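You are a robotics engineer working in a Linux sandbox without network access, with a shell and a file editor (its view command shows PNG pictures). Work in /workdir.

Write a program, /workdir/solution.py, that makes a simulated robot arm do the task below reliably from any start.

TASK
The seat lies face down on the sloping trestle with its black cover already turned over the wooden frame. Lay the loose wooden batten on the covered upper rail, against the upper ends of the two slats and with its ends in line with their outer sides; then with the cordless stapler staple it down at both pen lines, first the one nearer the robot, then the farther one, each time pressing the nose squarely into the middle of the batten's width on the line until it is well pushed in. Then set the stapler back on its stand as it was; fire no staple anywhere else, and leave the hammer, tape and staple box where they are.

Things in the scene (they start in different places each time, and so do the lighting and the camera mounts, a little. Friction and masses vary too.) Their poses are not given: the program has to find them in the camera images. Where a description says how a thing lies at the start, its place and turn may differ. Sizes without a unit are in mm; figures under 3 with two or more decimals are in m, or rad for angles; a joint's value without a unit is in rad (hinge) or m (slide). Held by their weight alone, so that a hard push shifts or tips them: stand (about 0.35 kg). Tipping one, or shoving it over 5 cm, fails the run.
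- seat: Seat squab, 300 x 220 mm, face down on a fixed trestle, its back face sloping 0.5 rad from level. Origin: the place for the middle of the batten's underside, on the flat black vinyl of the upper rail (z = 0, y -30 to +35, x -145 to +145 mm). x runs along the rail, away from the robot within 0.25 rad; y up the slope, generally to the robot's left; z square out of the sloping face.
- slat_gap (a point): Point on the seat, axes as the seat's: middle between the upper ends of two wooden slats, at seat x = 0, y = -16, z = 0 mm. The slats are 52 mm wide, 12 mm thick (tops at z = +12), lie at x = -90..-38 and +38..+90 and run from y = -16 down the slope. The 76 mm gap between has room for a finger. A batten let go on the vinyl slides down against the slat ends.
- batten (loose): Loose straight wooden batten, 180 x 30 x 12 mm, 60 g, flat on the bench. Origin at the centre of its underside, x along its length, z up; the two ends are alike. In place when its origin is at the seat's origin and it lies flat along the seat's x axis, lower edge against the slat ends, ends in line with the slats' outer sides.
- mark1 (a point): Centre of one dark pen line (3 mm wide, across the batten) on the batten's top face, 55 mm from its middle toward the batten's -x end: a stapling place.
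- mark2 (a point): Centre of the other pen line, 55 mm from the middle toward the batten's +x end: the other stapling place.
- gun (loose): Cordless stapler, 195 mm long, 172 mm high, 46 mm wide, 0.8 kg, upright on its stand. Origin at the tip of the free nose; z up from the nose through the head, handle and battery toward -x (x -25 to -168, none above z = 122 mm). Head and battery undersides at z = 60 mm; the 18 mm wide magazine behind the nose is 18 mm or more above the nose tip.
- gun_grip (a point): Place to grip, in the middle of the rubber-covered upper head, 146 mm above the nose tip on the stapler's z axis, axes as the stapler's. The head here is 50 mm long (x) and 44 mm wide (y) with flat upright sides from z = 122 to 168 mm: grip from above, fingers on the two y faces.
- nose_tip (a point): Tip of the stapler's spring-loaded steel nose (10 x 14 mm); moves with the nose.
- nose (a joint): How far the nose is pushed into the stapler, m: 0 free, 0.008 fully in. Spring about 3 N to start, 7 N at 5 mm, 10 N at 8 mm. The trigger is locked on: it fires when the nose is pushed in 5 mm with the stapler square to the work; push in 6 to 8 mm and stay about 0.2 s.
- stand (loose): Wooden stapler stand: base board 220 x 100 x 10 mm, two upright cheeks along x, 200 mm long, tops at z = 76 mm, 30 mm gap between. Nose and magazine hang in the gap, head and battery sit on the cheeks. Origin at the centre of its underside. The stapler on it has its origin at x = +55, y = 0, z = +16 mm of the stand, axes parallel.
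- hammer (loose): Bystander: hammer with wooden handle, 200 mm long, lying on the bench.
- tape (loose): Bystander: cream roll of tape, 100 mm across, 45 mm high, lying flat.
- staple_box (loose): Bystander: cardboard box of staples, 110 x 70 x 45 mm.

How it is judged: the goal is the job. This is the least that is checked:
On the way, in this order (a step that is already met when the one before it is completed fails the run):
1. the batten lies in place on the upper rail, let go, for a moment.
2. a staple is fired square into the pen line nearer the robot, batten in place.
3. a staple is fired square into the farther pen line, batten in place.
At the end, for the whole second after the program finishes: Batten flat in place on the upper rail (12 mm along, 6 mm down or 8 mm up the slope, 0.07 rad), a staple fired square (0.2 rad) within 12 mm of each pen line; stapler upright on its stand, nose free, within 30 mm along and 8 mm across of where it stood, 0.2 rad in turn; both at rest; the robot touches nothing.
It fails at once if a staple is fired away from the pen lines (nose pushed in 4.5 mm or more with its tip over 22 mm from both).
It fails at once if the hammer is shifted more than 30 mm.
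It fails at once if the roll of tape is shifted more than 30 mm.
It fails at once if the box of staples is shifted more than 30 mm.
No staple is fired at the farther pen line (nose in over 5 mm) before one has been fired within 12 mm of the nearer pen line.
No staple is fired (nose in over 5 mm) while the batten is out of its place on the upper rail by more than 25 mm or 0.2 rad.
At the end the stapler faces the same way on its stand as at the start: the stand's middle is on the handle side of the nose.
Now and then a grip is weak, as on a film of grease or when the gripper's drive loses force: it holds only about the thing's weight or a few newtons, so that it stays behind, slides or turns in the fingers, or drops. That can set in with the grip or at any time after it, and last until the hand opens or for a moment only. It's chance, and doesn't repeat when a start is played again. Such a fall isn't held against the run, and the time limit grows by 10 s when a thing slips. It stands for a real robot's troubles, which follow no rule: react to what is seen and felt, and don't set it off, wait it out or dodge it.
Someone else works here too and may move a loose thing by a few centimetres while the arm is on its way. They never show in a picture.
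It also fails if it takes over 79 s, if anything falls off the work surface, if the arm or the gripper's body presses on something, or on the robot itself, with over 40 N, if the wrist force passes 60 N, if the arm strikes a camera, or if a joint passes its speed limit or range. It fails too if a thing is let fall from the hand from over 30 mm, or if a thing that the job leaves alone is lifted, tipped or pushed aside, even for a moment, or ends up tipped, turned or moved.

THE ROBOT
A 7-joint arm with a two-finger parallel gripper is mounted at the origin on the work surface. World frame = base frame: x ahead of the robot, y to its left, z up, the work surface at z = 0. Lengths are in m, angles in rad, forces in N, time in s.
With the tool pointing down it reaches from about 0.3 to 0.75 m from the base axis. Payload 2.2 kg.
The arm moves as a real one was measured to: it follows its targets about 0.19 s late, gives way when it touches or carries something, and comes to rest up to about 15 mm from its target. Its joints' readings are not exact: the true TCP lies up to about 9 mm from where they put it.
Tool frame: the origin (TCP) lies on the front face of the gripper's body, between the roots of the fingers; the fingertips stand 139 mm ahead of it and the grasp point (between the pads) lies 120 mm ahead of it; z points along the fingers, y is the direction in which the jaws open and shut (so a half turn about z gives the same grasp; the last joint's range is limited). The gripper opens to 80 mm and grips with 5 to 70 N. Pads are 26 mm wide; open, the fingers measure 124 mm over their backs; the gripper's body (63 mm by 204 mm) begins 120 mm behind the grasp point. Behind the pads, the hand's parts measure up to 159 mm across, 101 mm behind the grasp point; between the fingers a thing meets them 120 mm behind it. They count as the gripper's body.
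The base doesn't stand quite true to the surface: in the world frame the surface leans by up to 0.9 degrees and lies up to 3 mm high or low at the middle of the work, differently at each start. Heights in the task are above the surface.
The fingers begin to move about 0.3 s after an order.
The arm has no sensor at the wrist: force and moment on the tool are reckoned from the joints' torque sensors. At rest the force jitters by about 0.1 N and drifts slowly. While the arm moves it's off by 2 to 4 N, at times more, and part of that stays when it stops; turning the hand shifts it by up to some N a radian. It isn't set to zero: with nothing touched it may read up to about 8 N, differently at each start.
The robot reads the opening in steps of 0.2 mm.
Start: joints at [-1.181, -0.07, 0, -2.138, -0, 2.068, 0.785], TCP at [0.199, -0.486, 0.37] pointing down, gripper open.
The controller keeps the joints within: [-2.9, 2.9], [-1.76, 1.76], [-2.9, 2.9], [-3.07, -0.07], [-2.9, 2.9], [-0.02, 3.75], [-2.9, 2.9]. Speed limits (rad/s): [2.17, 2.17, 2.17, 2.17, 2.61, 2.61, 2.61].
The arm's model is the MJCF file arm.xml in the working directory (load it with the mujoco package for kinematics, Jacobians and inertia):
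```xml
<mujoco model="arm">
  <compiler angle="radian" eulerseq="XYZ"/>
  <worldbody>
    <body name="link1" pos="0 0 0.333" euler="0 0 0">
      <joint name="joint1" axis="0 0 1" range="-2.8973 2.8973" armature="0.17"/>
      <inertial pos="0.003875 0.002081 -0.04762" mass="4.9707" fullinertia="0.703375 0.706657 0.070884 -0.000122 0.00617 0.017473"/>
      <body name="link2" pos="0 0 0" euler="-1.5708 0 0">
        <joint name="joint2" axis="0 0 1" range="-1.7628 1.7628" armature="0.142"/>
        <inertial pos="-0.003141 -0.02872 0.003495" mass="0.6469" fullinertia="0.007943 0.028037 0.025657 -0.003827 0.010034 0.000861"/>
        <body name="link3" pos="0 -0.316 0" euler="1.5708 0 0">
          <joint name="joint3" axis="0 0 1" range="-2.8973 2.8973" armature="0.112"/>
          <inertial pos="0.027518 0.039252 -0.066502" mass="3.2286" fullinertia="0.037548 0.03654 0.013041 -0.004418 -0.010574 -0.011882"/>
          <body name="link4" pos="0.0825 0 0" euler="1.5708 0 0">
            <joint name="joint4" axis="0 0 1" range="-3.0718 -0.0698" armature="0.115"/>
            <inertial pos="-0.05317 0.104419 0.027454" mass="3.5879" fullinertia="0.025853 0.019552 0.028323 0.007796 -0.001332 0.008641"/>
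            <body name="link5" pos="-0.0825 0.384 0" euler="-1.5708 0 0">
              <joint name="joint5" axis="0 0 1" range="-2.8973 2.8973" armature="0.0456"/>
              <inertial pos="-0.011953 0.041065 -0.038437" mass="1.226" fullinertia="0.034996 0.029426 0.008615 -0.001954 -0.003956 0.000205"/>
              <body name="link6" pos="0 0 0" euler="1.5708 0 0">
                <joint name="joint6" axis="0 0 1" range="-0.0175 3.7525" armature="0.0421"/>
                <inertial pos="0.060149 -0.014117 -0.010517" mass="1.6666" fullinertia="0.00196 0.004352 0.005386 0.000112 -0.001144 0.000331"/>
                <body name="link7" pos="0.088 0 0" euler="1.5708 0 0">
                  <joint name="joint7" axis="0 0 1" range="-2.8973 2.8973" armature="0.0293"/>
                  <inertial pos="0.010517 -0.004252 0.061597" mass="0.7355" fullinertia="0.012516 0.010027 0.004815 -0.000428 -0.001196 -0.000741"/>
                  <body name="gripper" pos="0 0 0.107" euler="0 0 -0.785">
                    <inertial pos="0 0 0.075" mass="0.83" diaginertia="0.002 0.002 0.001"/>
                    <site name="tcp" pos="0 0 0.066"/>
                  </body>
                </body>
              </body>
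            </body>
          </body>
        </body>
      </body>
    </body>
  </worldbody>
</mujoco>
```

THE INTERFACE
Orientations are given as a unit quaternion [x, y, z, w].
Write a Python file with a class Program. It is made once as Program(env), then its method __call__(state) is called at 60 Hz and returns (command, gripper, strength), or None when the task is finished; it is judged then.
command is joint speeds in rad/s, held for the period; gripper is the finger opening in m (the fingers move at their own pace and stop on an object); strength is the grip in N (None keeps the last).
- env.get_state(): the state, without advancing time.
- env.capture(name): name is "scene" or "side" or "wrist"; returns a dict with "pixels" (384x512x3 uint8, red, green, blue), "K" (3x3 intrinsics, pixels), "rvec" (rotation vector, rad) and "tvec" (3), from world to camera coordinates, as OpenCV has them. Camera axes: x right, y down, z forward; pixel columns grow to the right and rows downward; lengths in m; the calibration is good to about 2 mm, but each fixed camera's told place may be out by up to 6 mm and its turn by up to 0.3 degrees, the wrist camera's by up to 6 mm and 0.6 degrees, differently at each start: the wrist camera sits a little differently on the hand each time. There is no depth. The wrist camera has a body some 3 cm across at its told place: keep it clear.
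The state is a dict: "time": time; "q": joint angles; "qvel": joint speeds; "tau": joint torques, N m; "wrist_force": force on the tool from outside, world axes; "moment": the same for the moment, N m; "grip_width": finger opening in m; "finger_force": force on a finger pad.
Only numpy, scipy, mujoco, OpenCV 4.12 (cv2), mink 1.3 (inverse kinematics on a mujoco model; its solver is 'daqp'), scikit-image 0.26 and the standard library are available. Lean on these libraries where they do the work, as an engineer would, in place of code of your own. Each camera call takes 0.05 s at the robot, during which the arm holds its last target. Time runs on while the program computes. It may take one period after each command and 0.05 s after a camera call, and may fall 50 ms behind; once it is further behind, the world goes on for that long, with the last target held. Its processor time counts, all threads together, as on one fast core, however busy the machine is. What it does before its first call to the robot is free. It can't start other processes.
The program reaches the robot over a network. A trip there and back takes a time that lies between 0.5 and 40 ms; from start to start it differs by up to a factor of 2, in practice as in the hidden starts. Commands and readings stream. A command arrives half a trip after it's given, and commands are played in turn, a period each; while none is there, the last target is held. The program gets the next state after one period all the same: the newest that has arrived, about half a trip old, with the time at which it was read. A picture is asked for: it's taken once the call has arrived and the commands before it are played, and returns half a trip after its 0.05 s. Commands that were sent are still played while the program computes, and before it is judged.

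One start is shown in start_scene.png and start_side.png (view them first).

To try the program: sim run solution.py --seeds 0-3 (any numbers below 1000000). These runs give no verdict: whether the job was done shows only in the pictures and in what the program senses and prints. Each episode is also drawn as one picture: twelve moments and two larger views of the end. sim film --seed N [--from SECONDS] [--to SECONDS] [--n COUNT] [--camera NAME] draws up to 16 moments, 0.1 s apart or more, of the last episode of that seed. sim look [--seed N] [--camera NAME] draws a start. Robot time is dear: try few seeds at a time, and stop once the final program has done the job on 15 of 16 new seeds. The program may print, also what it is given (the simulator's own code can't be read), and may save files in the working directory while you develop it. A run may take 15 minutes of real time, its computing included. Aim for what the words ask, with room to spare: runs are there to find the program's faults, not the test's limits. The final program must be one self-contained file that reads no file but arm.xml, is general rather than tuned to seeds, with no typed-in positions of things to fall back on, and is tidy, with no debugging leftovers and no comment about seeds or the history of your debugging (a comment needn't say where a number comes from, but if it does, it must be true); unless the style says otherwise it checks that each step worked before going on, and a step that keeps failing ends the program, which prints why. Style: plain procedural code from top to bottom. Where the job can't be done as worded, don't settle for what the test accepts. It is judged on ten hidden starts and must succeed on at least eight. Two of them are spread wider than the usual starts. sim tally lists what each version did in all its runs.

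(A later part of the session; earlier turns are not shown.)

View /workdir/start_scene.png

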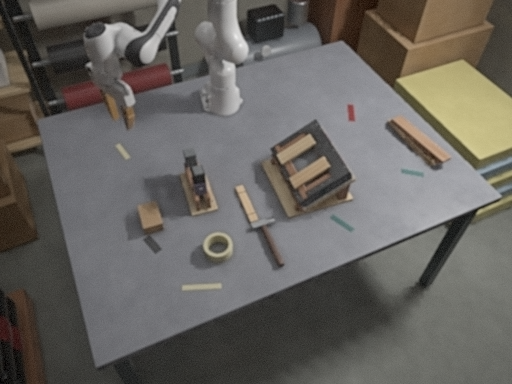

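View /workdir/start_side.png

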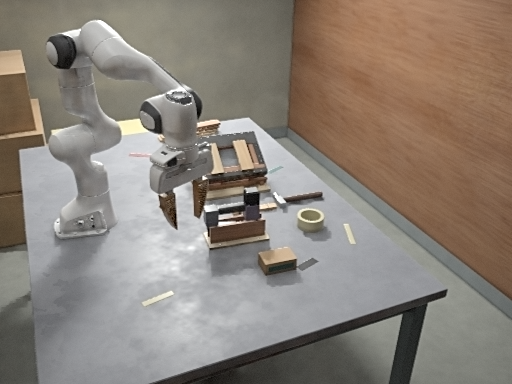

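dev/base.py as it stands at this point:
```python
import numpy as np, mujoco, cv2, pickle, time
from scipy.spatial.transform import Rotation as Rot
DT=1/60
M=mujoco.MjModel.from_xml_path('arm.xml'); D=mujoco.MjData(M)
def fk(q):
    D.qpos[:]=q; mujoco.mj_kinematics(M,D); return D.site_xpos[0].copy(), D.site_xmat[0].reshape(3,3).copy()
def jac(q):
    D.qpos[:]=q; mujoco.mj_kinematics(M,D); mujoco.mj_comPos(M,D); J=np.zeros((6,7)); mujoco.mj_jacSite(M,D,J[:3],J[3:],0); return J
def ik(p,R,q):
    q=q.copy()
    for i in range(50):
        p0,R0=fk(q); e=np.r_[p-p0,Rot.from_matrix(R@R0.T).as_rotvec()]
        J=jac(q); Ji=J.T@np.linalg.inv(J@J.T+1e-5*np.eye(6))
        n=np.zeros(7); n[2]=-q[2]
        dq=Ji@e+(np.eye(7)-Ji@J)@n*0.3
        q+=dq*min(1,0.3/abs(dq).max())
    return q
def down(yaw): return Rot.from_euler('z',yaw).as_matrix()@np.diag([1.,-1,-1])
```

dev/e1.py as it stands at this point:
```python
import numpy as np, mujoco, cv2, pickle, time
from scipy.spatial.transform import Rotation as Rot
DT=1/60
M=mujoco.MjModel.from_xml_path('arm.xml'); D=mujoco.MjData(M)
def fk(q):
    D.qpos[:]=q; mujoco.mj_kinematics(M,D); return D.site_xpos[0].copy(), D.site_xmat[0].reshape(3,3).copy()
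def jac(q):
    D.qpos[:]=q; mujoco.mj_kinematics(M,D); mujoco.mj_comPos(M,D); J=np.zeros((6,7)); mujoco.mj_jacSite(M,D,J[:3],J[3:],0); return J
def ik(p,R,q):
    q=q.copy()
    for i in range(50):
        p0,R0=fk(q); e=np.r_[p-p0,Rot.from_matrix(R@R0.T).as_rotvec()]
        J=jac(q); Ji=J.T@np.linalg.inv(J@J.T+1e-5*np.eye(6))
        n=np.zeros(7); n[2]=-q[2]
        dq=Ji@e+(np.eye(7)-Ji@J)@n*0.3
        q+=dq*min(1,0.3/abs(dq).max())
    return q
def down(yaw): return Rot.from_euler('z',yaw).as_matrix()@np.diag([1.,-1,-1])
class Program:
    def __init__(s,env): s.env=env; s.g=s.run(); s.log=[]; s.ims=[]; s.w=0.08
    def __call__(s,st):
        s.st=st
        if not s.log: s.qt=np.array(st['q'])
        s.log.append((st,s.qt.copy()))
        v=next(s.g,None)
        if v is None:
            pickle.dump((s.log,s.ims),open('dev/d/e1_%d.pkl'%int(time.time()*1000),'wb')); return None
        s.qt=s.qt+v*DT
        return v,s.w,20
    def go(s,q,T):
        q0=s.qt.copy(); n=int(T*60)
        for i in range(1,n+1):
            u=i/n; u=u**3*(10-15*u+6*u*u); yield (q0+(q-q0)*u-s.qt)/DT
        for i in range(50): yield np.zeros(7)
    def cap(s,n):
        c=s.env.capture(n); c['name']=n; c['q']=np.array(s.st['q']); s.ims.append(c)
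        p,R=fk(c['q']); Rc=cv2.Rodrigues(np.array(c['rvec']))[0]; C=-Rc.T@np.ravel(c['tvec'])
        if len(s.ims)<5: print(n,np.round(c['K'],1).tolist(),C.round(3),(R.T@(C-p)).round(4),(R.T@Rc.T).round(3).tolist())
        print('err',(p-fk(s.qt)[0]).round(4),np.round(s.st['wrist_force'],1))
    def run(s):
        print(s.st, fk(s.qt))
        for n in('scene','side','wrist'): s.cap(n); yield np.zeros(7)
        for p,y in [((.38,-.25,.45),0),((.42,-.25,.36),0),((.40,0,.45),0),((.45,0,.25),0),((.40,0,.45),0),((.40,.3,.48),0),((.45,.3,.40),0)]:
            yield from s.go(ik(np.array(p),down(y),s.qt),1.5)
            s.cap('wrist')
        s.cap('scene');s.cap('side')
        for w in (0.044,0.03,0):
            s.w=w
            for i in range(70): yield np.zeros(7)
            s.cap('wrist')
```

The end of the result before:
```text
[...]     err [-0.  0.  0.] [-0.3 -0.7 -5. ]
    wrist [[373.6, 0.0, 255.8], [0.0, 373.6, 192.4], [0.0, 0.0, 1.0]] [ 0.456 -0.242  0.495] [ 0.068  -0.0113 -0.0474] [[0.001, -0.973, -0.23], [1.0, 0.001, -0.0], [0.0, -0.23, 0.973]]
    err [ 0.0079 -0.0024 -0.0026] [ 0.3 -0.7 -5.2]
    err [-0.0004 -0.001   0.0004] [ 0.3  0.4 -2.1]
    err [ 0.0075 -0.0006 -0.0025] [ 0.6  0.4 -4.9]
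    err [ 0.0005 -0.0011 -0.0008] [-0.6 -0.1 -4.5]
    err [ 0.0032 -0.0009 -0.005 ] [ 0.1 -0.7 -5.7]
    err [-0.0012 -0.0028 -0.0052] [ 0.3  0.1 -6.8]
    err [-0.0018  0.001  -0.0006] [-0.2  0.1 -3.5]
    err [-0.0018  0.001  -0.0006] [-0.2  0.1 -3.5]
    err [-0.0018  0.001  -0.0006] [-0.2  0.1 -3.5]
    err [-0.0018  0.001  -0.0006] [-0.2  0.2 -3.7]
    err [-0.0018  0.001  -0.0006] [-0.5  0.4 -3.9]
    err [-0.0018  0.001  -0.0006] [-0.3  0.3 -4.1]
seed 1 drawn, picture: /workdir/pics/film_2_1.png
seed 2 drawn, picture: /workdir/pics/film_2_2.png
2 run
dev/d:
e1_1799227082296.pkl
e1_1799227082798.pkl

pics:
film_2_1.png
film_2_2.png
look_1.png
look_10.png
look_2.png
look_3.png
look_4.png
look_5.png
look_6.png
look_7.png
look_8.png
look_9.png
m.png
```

```bash
cd /workdir; cat > dev/mont.py <<'E'
import cv2,numpy as np,pickle,sys
def mont(ims,fn,c=3,s=1):
    ims=[cv2.resize(i,None,fx=s,fy=s,interpolation=cv2.INTER_CUBIC) for i in ims]
    while len(ims)%c: ims.append(ims[0]*0)
    cv2.imwrite(fn,np.vstack([np.hstack(ims[i:i+c]) for i in range(0,len(ims),c)])[...,::-1])
E
python -c "
import sys;sys.path.insert(0,'dev')
from mont import *;import glob
for k,f in enumerate(sorted(glob.glob('dev/d/e1*'))):
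    l,ims=pickle.load(open(f,'rb')); mont([i['pixels'] for i in ims[3:]],f'pics/m{k}.png')"
```

View /workdir/pics/m0.png

View /workdir/pics/m1.png

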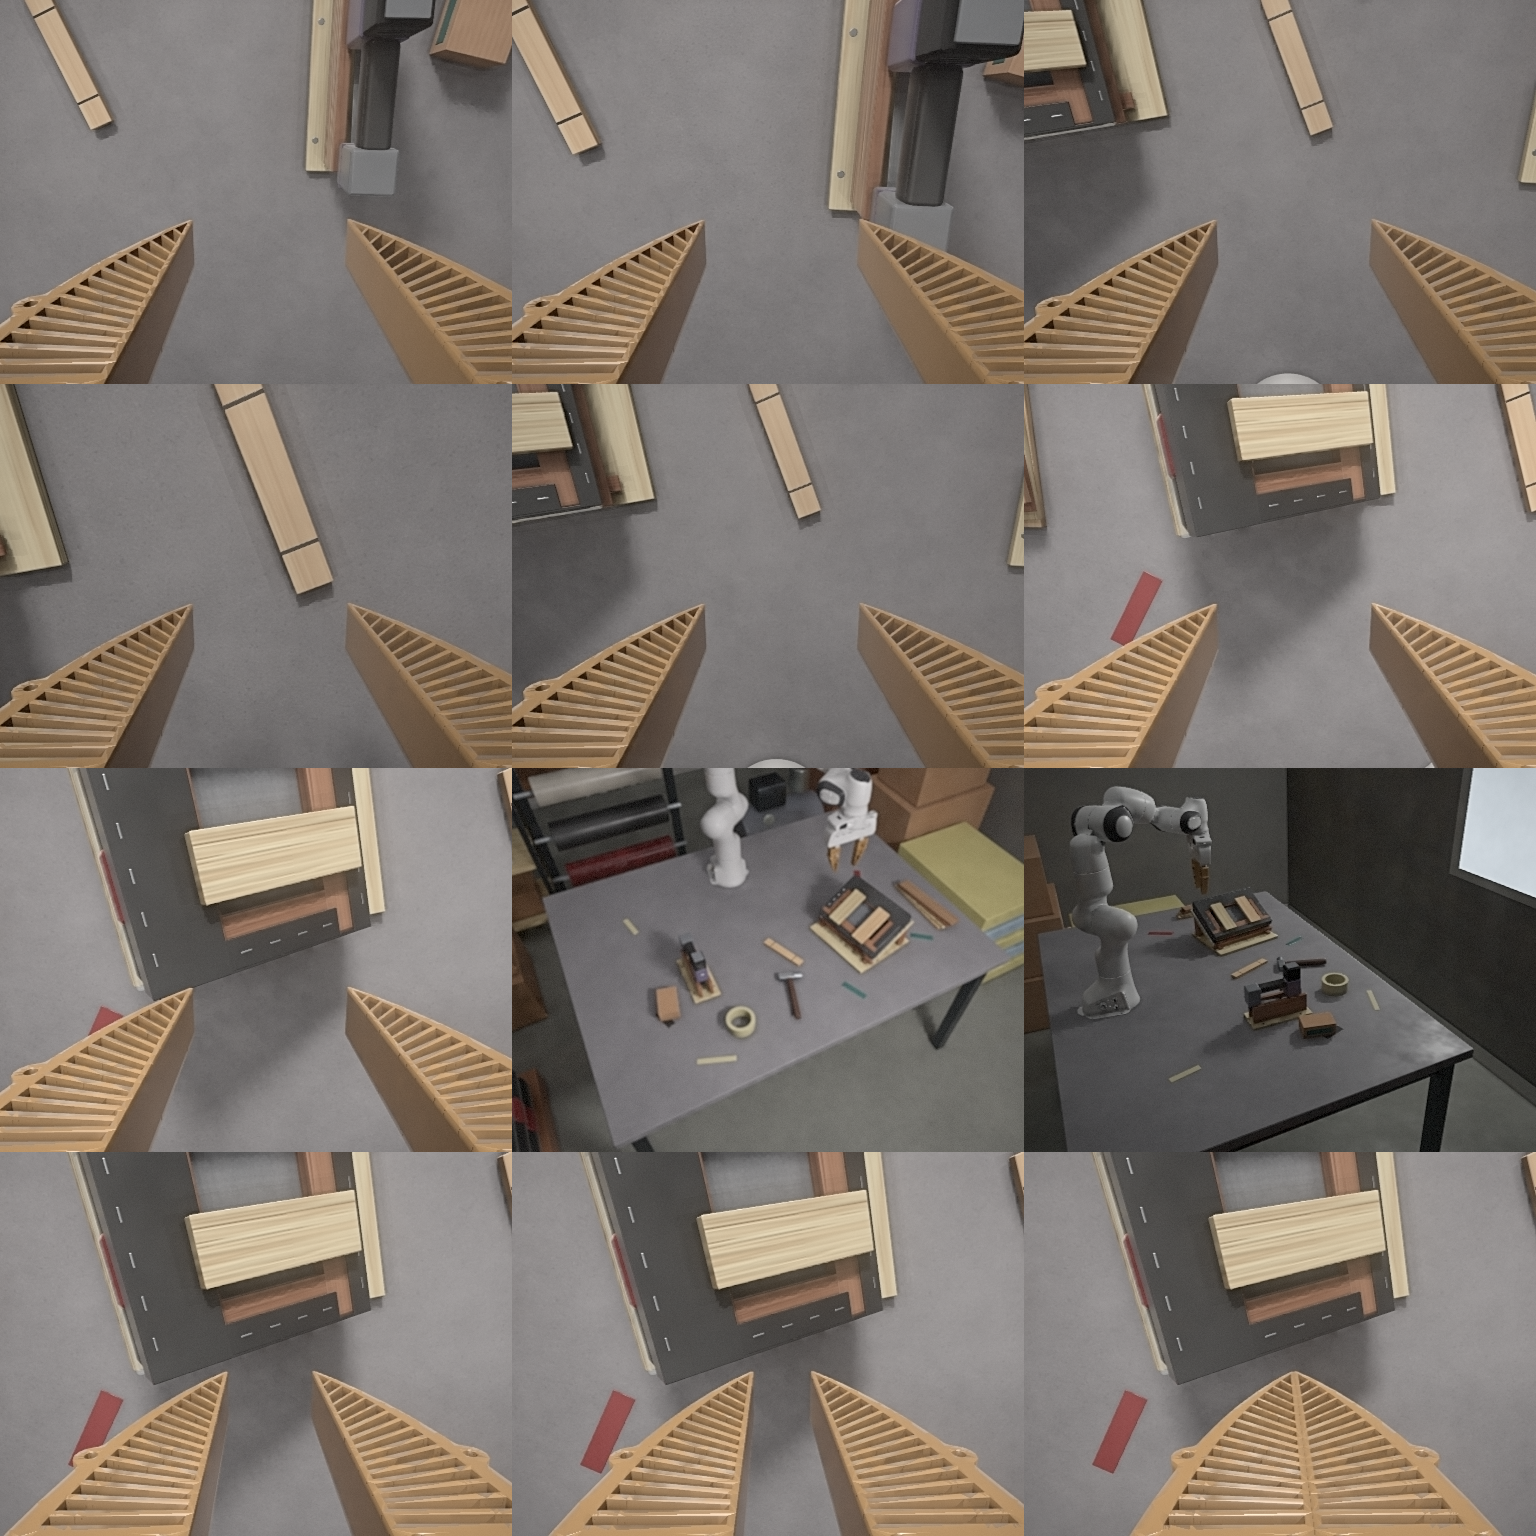

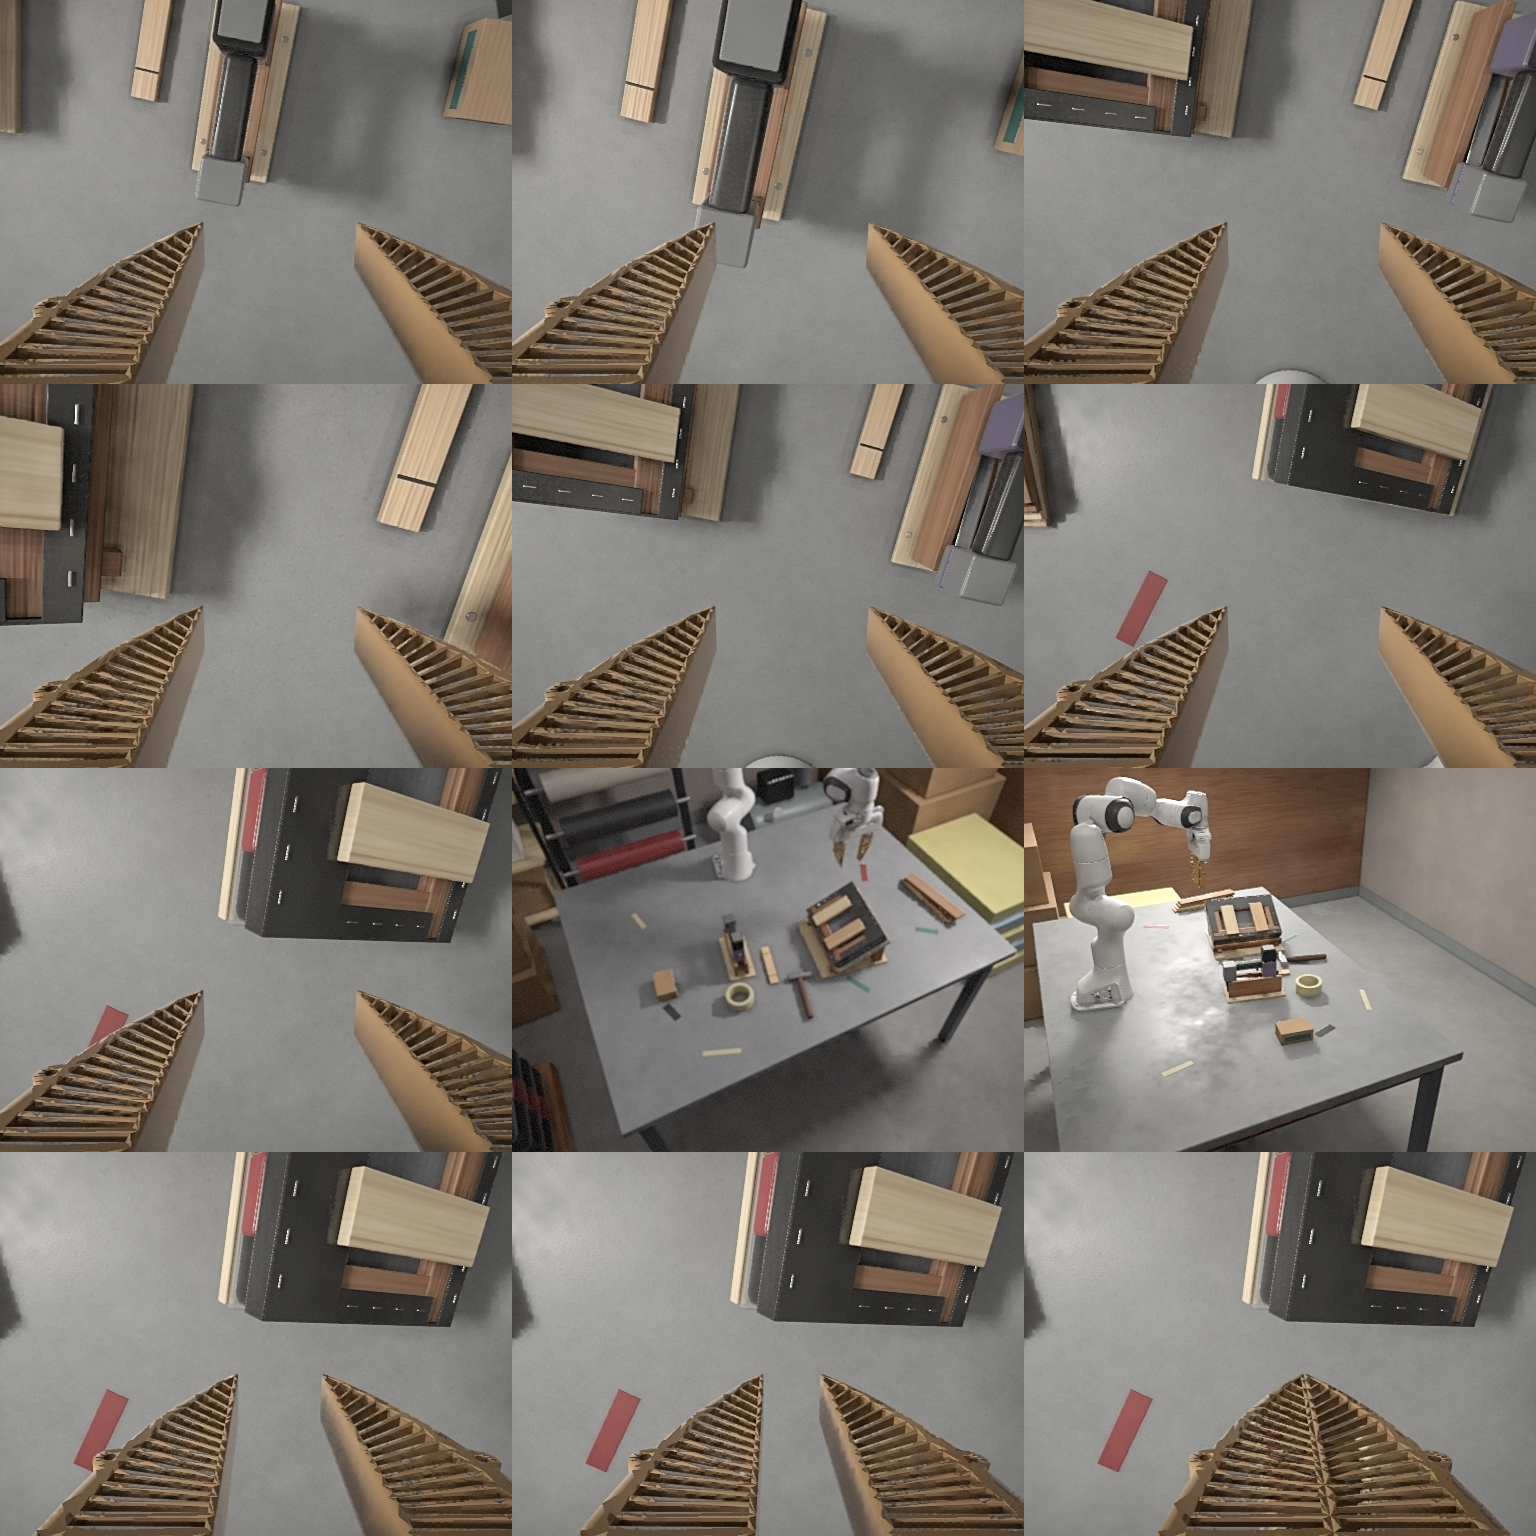

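```bash
cd /workdir; python - <<'E'
import re
s=open('dev/e1.py').read()
s=s[:s.index("        for p,y in [")]+'''        for p,y in [((.47,-.25,.47),0),((.48,0,.45),0),((.49,.27,.50),0)]:
            yield from s.go(ik(np.array(p),down(y),s.qt),1.2)
            s.cap('wrist')
'''
s=s.replace("e1_","e2_").replace("range(50): yield","range(25): yield").replace("print(s.st, fk(s.qt))","pass").replace("len(s.ims)<5","0").replace("print('err'","('err'")
open('dev/e2.py','w').write(s)
E
sim run dev/e2.py --seeds 3-8 | grep -v drawn
python - <<'E'
import sys;sys.path.insert(0,'dev')
from mont import *;import glob
from base import *
A=[]
for k,f in enumerate(sorted(glob.glob('dev/d/e2*'))):
    l,ims=pickle.load(open(f,'rb')); A+=[i['pixels'] for i in ims[3:]]
mont(A[:9],'pics/m0.png');mont(A[9:],'pics/m1.png')
l,ims=pickle.load(open(sorted(glob.glob('dev/d/e1*'))[0],'rb'))
np.set_printoptions(precision=4,suppress=True,linewidth=200)
for st,qt in l[:300:6]: print(round(st['time'],3),(qt-st['q']),st['qvel'][[0,1,3]],st['wrist_force'].round(1))
for st,qt in l[-210::8]: print(round(st['time'],3),st['grip_width'],st['finger_force'])
E
python -c "import matplotlib"
```

View /workdir/pics/m0.png

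View /workdir/pics/m1.png

```text
seed 3: ran (6.59 s)
  peaks (forces smoothed over 0.04 s; joint_speed as a share of its limit): {'wrist_N': 2.65, 'joint_speed': 0.51}
seed 4: ran (6.58 s)
  peaks (forces smoothed over 0.04 s; joint_speed as a share of its limit): {'wrist_N': 2.65, 'joint_speed': 0.51}
seed 5: ran (6.57 s)
  peaks (forces smoothed over 0.04 s; joint_speed as a share of its limit): {'wrist_N': 2.66, 'joint_speed': 0.51}
seed 6: ran (6.58 s)
  peaks (forces smoothed over 0.04 s; joint_speed as a share of its limit): {'wrist_N': 2.65, 'joint_speed': 0.51}
seed 7: ran (6.57 s)
  peaks (forces smoothed over 0.04 s; joint_speed as a share of its limit): {'wrist_N': 2.66, 'joint_speed': 0.51}
seed 8: ran (6.57 s)
  peaks (forces smoothed over 0.04 s; joint_speed as a share of its limit): {'wrist_N': 2.64, 'joint_speed': 0.51}
6 run
0.0 [0. 0. 0. 0. 0. 0. 0.] [-0.0007 -0.0002  0.0011] [-0.  -4.3 -1.4]
0.283 [ 0.0002 -0.0001 -0.     -0.      0.     -0.0001 -0.0002] [-0.0005 -0.0002  0.0005] [ 0.  -4.3 -1.4]
0.383 [ 0.0051 -0.0022  0.     -0.0006  0.     -0.0017 -0.005 ] [-0.0006  0.0003 -0.0003] [ 0.  -4.2 -1.6]
0.483 [ 0.0207 -0.0092  0.     -0.0023  0.     -0.0069 -0.0207] [ 0.0192 -0.0001  0.0004] [-0.1 -4.2 -1.4]
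0.583 [ 0.0459 -0.0226  0.     -0.0057  0.     -0.0169 -0.0489] [ 0.1018 -0.0002 -0.0009] [-0.8 -5.  -1.8]
0.683 [ 0.0751 -0.0423  0.0001 -0.0107  0.     -0.0317 -0.0791] [ 0.2352 -0.0067 -0.0011] [-1.4 -4.3 -2.3]
0.783 [ 0.1028 -0.0647 -0.0001 -0.0172  0.     -0.0476 -0.1081] [ 0.3929 -0.066   0.0012] [-1.9 -3.7 -2.3]
0.883 [ 0.1246 -0.0838 -0.0008 -0.0247  0.0001 -0.0572 -0.1342] [ 0.5448 -0.1504 -0.0008] [-1.  -3.9 -3. ]
0.983 [ 0.1378 -0.097  -0.0024 -0.0328  0.0001 -0.0609 -0.1547] [ 0.6648 -0.2257 -0.0003] [-0.  -4.7 -1.4]
1.083 [ 0.1413 -0.1041 -0.0048 -0.0409  0.0001 -0.0595 -0.1672] [ 0.7393 -0.2749  0.0004] [ 1.1 -4.1 -1.1]
1.183 [ 0.1347 -0.1052 -0.0071 -0.0481  0.0001 -0.0538 -0.1699] [ 0.7597 -0.3003 -0.0129] [ 1.  -2.4 -1.6]
1.283 [ 0.119  -0.1002 -0.0088 -0.0513  0.0001 -0.0464 -0.162 ] [ 0.7255 -0.3125 -0.051 ] [ 2.3 -1.8 -0.7]
1.383 [ 0.0961 -0.0893 -0.0096 -0.0495  0.0001 -0.0382 -0.1444] [ 0.6409 -0.2995 -0.0793] [ 3.4 -0.6 -0.6]
1.483 [ 0.0689 -0.0742 -0.0098 -0.0443  0.0001 -0.0294 -0.1194] [ 0.5116 -0.2664 -0.0906] [ 2.8 -0.8  0.5]
1.583 [ 0.0415 -0.0572 -0.0097 -0.0371  0.0002 -0.0209 -0.0906] [ 0.3571 -0.2113 -0.0866] [ 2.4  0.5 -2.3]
1.683 [ 0.0187 -0.0414 -0.0097 -0.0297  0.0002 -0.0141 -0.063 ] [ 0.2005 -0.1461 -0.0717] [ 2.  -0.  -2.3]
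1.783 [ 0.0057 -0.0303 -0.0097 -0.0236  0.0002 -0.0105 -0.0426] [ 0.0681 -0.0791 -0.0517] [ 1.3  0.  -1.9]
1.883 [ 0.0032 -0.0252 -0.0097 -0.0195  0.0001 -0.0101 -0.0305] [ 0.0006 -0.0248 -0.0287] [ 0.7 -0.6 -1.5]
1.983 [ 0.0032 -0.0244 -0.0089 -0.0177  0.0002 -0.0101 -0.0241] [-0.0004 -0.0005 -0.0141] [ 1.9 -0.4 -0.6]
2.083 [ 0.0032 -0.0244 -0.0083 -0.0166  0.0002 -0.0101 -0.0212] [ 0.0006  0.0001 -0.0063] [ 2.   0.  -1.2]
2.183 [ 0.0032 -0.0244 -0.0081 -0.0162  0.0002 -0.0101 -0.0201] [ 0.0004 -0.0009 -0.0021] [ 1.6 -0.2 -1.6]
2.283 [ 0.0032 -0.0244 -0.0081 -0.0162  0.0002 -0.0101 -0.0197] [ 0.0004 -0.0005 -0.0005] [ 1.9 -0.1 -1.4]
2.383 [ 0.0032 -0.0244 -0.0081 -0.0162  0.0001 -0.0101 -0.0196] [-0.0006  0.0001 -0.0003] [ 1.9 -0.1 -1.5]
2.483 [ 0.0032 -0.0244 -0.0081 -0.0162  0.0001 -0.0101 -0.0195] [-0.0002  0.0002  0.    ] [ 1.6  0.1 -1.6]
2.642 [ 0.0032 -0.0244 -0.0081 -0.0162  0.0002 -0.0101 -0.0195] [-0.0003 -0.0011 -0.0003] [ 1.7  0.1 -1.4]
2.742 [ 0.0034 -0.0238 -0.0081 -0.0165  0.0002 -0.0091 -0.0193] [-0.0009 -0.0003  0.0004] [ 1.7 -0.1 -1.7]
2.842 [ 0.0043 -0.0205 -0.0081 -0.0179  0.0001 -0.0045 -0.0184] [ 0.0005 -0.     -0.0026] [ 1.6  0.2 -1.4]
2.942 [ 0.0063 -0.0136 -0.0081 -0.0203  0.0001  0.0055 -0.0164] [-0.0002  0.0002 -0.0123] [ 1.   0.2 -1.3]
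3.042 [ 0.0094 -0.0026 -0.0081 -0.023   0.0001  0.0215 -0.0134] [-0.0004  0.0001 -0.0344] [ 2.   0.5 -0.4]
3.142 [ 0.0134  0.0122 -0.0082 -0.0249  0.0001  0.0428 -0.0092] [ 0.0054  0.0053 -0.06  ] [ 2.2  1.7 -0.4]
3.242 [ 0.017   0.0273 -0.0082 -0.0255  0.0001  0.0606 -0.0043] [ 0.0253  0.0542 -0.0859] [ 1.9  1.1 -0.6]
3.342 [ 0.0191  0.0383 -0.0083 -0.0249  0.0001  0.0698  0.0012] [ 0.0426  0.1219 -0.099 ] [-0.1  1.2 -0.2]
3.442 [ 0.02    0.0434 -0.0083 -0.0237  0.0001  0.0731  0.0068] [ 0.0506  0.1777 -0.1024] [0.7 0.6 0.9]
3.542 [ 0.0202  0.0431 -0.0084 -0.0222  0.      0.0718  0.0122] [ 0.0519  0.2097 -0.0975] [ 2.3  1.7 -2.1]
3.642 [ 0.0197  0.0385 -0.0084 -0.0206  0.      0.0668  0.0169] [ 0.0513  0.2164 -0.086 ] [ 2.   0.1 -1.2]
3.742 [ 0.0187  0.0311 -0.0085 -0.0186  0.      0.059   0.0206] [ 0.0463  0.2018 -0.0733] [ 1.9  1.7 -1.4]
3.842 [ 0.017   0.022  -0.0085 -0.0164  0.      0.0492  0.0214] [ 0.0413  0.1729 -0.057 ] [ 0.9  1.6 -1. ]
3.942 [ 0.0148  0.0123 -0.0085 -0.0141 -0.      0.0386  0.0203] [ 0.0326  0.133  -0.0387] [2.5 1.  0.6]
4.042 [ 0.0127  0.0034 -0.0085 -0.0121 -0.      0.0289  0.0186] [ 0.0212  0.0891 -0.0201] [ 0.8  1.7 -1.3]
4.142 [ 0.0112 -0.0031 -0.0085 -0.011  -0.      0.0221  0.0172] [ 0.0098  0.0461 -0.0048] [ 1.6  1.7 -1.7]
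4.242 [ 0.0107 -0.0059 -0.0085 -0.0109 -0.      0.0195  0.0167] [0.001  0.0115 0.0005] [ 1.5  1.2 -1.5]
4.342 [ 0.0107 -0.0061 -0.0085 -0.0109 -0.      0.0189  0.0166] [-0.0007  0.0011  0.0004] [ 0.9  1.3 -1.6]
4.442 [ 0.0107 -0.0061 -0.0085 -0.0109 -0.      0.0187  0.0166] [-0.0005 -0.0006 -0.0004] [ 0.7  1.2 -1.5]
4.542 [ 0.0107 -0.0061 -0.0085 -0.0109 -0.      0.0186  0.0166] [-0.0001  0.0005 -0.0007] [ 0.5  1.2 -1.8]
4.642 [ 0.0107 -0.0061 -0.0085 -0.0109 -0.      0.0186  0.0166] [-0.0009  0.      0.0002] [ 0.6  1.1 -1.6]
4.742 [ 0.0107 -0.0061 -0.0085 -0.0109 -0.      0.0186  0.0166] [-0.0002  0.0001 -0.    ] [ 0.7  1.1 -1.7]
4.842 [ 0.0107 -0.0061 -0.0085 -0.0109 -0.      0.0186  0.0166] [-0.0007  0.0005  0.0011] [ 0.6  1.1 -1.7]
4.942 [ 0.0107 -0.0061 -0.0085 -0.0109 -0.      0.0186  0.0166] [0.0008 0.0005 0.0005] [ 0.8  1.3 -1.5]
5.108 [ 0.0115 -0.0067 -0.0085 -0.0111 -0.      0.0182  0.0174] [ 0.0004 -0.0002 -0.0006] [ 0.7  1.  -1.4]
5.208 [ 0.0187 -0.0112 -0.0085 -0.0121  0.      0.0147  0.0246] [ 0.0011 -0.0005  0.0002] [ 0.7  1.1 -1.4]
17.133 0.079947 0.0
17.267 0.079947 0.0
17.4 0.079947 0.0
17.533 0.073143 0.0
17.667 0.060264 0.0
17.8 0.047141999999999996 0.0
17.933 0.044226 0.0
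18.067 0.043983 0.0
18.2 0.043983 0.0
18.392 0.043983 0.0
18.525 0.043983 0.0
18.658 0.043983 0.0
18.792 0.03402 0.0
18.925 0.030132 0.0
19.058 0.030132 0.0
19.192 0.029889 0.0
19.325 0.029889 0.0
19.458 0.029889 0.0
19.658 0.029889 0.0
19.792 0.029889 0.0
19.925 0.028431 0.0
20.058 0.016767 0.0
20.192 0.003645 0.0
20.325 0.000486 0.0
20.458 0.000486 0.0
20.592 0.000486 0.0
20.725 0.000486 0.0
Traceback (most recent call last):
  File "<string>", line 1, in <module>
    import matplotlib
ModuleNotFoundError: No module named 'matplotlib'
```

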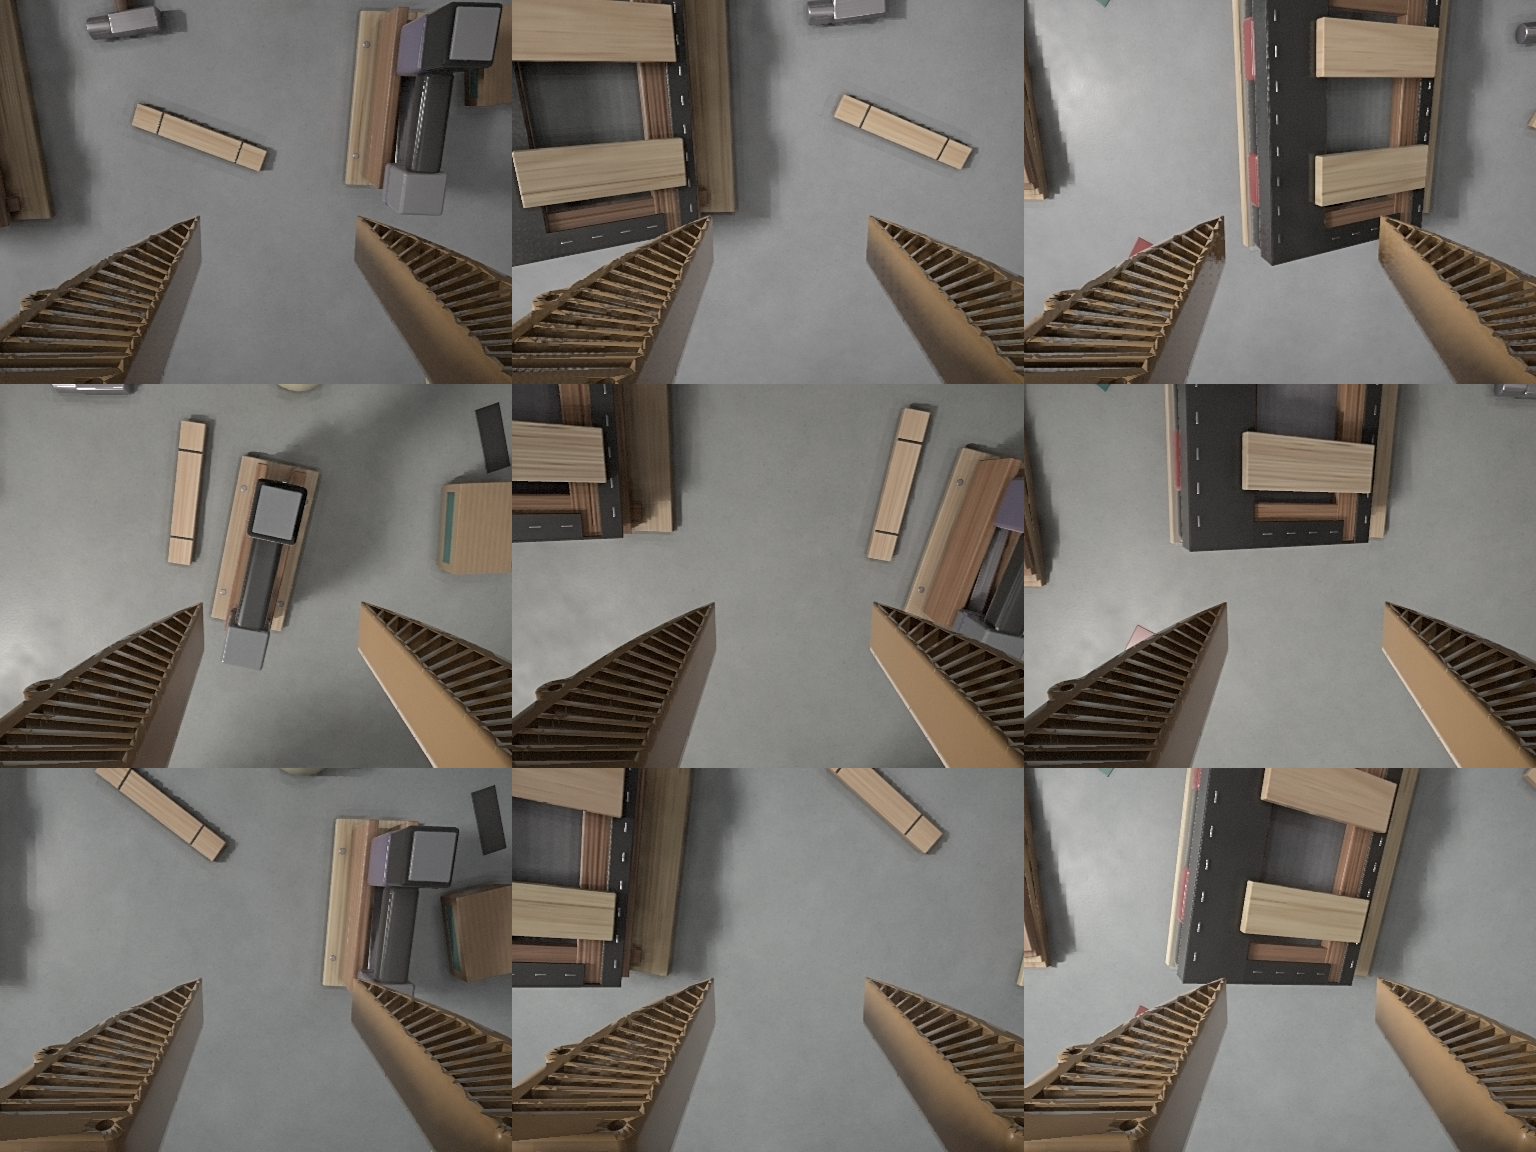

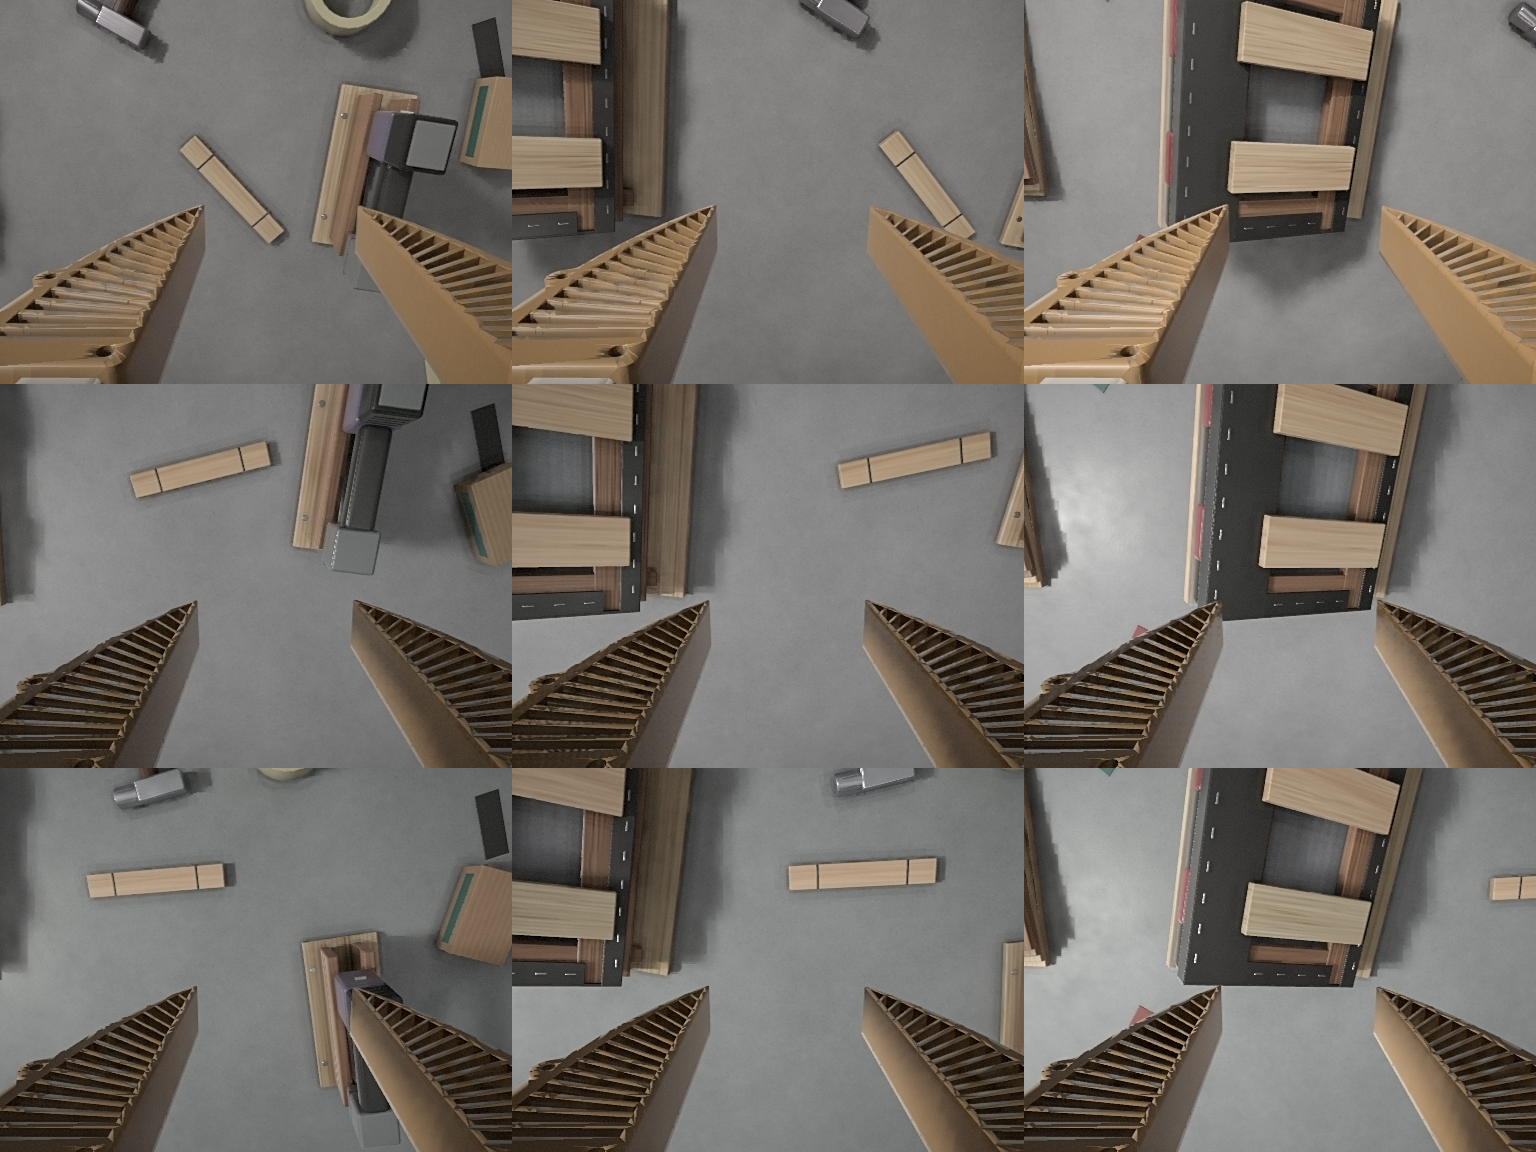

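```bash
cd /workdir; cat > dev/id.py <<'E'
import sys;sys.path.insert(0,'dev')
from base import *;import glob
from scipy.optimize import least_squares
np.set_printoptions(precision=3,suppress=True,linewidth=200)
for f in sorted(glob.glob('dev/d/e1*')):
    l,ims=pickle.load(open(f,'rb'))
    t=np.array([s['time'] for s,_ in l]);q=np.array([s['q'] for s,_ in l]);v=np.array([s['qvel'] for s,_ in l]);tau=np.array([s['tau'] for s,_ in l]);qt=np.array([x for _,x in l])
    from scipy.signal import savgol_filter
    a=savgol_filter(v,7,2,deriv=1,delta=DT,axis=0)
    dyn=[];Js=[]
    for i in range(len(t)):
        D.qpos[:]=q[i];D.qvel[:]=v[i];mujoco.mj_forward(M,D);b=D.qfrc_bias.copy();Ma=np.zeros(7);mujoco.mj_mulM(M,D,Ma,a[i]);D.qvel[:]=0;mujoco.mj_forward(M,D);dyn.append((Ma+b-D.qfrc_bias,D.qfrc_bias.copy()));Js.append(jac(q[i]))
    dyn=np.array(dyn);Js=np.array(Js)
    print('tau-g-dyn std',(tau-dyn[:,0]-dyn[:,1]).std(0), 'dyn',dyn[:,0].std(0))
    for d in range(0,6):
        e=np.roll(qt,d,0)-q
        def res(p):
            Kq,Dq,F=p[:7],p[7:14],p[14:21];kx=np.repeat(p[21:23],3);dx=np.repeat(p[23:25],3)
            u=Kq*e-Dq*v+np.einsum('nij,ni->nj',Js,kx*np.einsum('nij,nj->ni',Js,e)-dx*np.einsum('nij,nj->ni',Js,v))
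            r=(u-F*np.sign(v)-dyn[:,0])*(abs(v)>.02); r[:10]=0
            return np.r_[r.ravel(),1e-2*(p/p0-1)]
        p0=np.r_[40,30,50,25,35,25,10,4,6,5,5,3,2,1,[.5]*7,750,15,37,2]
        r=least_squares(res,p0,x_scale=p0);print(d,round(r.cost,2),r.x.round(2))
E
python dev/id.py
```

```text
tau-g-dyn std [0.611 1.211 0.737 1.09  0.141 0.615 0.428] dyn [0.686 0.79  0.598 0.376 0.031 0.032 0.016]
0 104.62 [ 21.52  15.33  31.28   3.66  35.     7.71   0.32   3.66   4.29   5.55   3.01   3.     1.37   0.07   0.44   0.39  -0.06   0.04   0.5    0.24   0.12 173.13   7.12  29.47   1.42]
1 115.65 [ 27.34  15.07  47.67   5.76  35.    10.07   1.25   4.43   4.46   2.62   3.6    3.     1.59   0.23   0.45   0.33   0.03   0.06   0.5    0.32   0.18 187.73   9.9   28.66   1.84]
2 128.61 [ 35.33  14.31  70.44   8.78  35.    12.99   3.5    5.41   4.63  -1.58   4.32   3.     1.78   0.58   0.48   0.27   0.16   0.1    0.5    0.42   0.28 202.55  13.84  27.05   2.39]
3 143.63 [ 46.47  12.88 101.39  13.03  35.    16.28   8.02   6.63   4.82  -7.32   5.22   3.     1.88   1.17   0.52   0.18   0.34   0.15   0.5    0.55   0.44 216.78  19.28  24.41   3.07]
4 161.58 [ 62.09  10.75 141.64  18.48  35.    19.42  14.75   8.11   5.04 -14.5    6.2    3.     1.83   1.92   0.58   0.08   0.56   0.22   0.5    0.69   0.66 229.56  26.1   20.65   3.79]
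5 185.47 [ 83.64   8.28 189.52  23.85  35.    21.67  19.4    9.7    5.24 -22.17   6.96   3.     1.58   2.23   0.7   -0.02   0.79   0.29   0.5    0.8    0.83 241.    32.75  16.37   4.22]
tau-g-dyn std [0.691 1.118 0.555 1.11  0.14  0.508 0.386] dyn [0.686 0.79  0.599 0.376 0.031 0.032 0.016]
0 104.99 [ 21.52  15.35  27.81   3.6   35.     7.7    0.3    3.65   4.29   3.87   2.99   3.     1.38   0.07   0.44   0.39  -0.01   0.04   0.5    0.24   0.12 173.17   7.11  29.51   1.41]
1 116.02 [ 27.33  15.08  44.9    5.69  35.    10.06   1.22   4.43   4.46   0.37   3.58   3.     1.59   0.23   0.46   0.34   0.09   0.06   0.5    0.32   0.18 187.8    9.89  28.7    1.83]
2 128.97 [ 35.32  14.32  68.65   8.71  35.    12.99   3.45   5.4    4.63  -4.64   4.31   3.     1.78   0.57   0.48   0.27   0.23   0.1    0.5    0.42   0.28 202.66  13.83  27.1    2.39]
3 143.98 [ 46.44  12.89 100.8   12.96  35.    16.3    7.93   6.63   4.82 -11.47   5.2    3.     1.89   1.16   0.52   0.18   0.43   0.15   0.5    0.55   0.44 216.97  19.27  24.45   3.07]
4 161.91 [ 62.05  10.76 142.32  18.41  35.    19.45  14.62   8.1    5.04 -20.     6.18   3.     1.83   1.9    0.59   0.08   0.69   0.22   0.5    0.69   0.65 229.85  26.08  20.7    3.79]
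5 185.73 [ 83.59   8.28 191.2   23.8   35.    21.73  19.23   9.7    5.24 -29.07   6.95   3.     1.59   2.21   0.71  -0.01   0.95   0.29   0.5    0.8    0.83 241.38  32.74  16.42   4.21]
```

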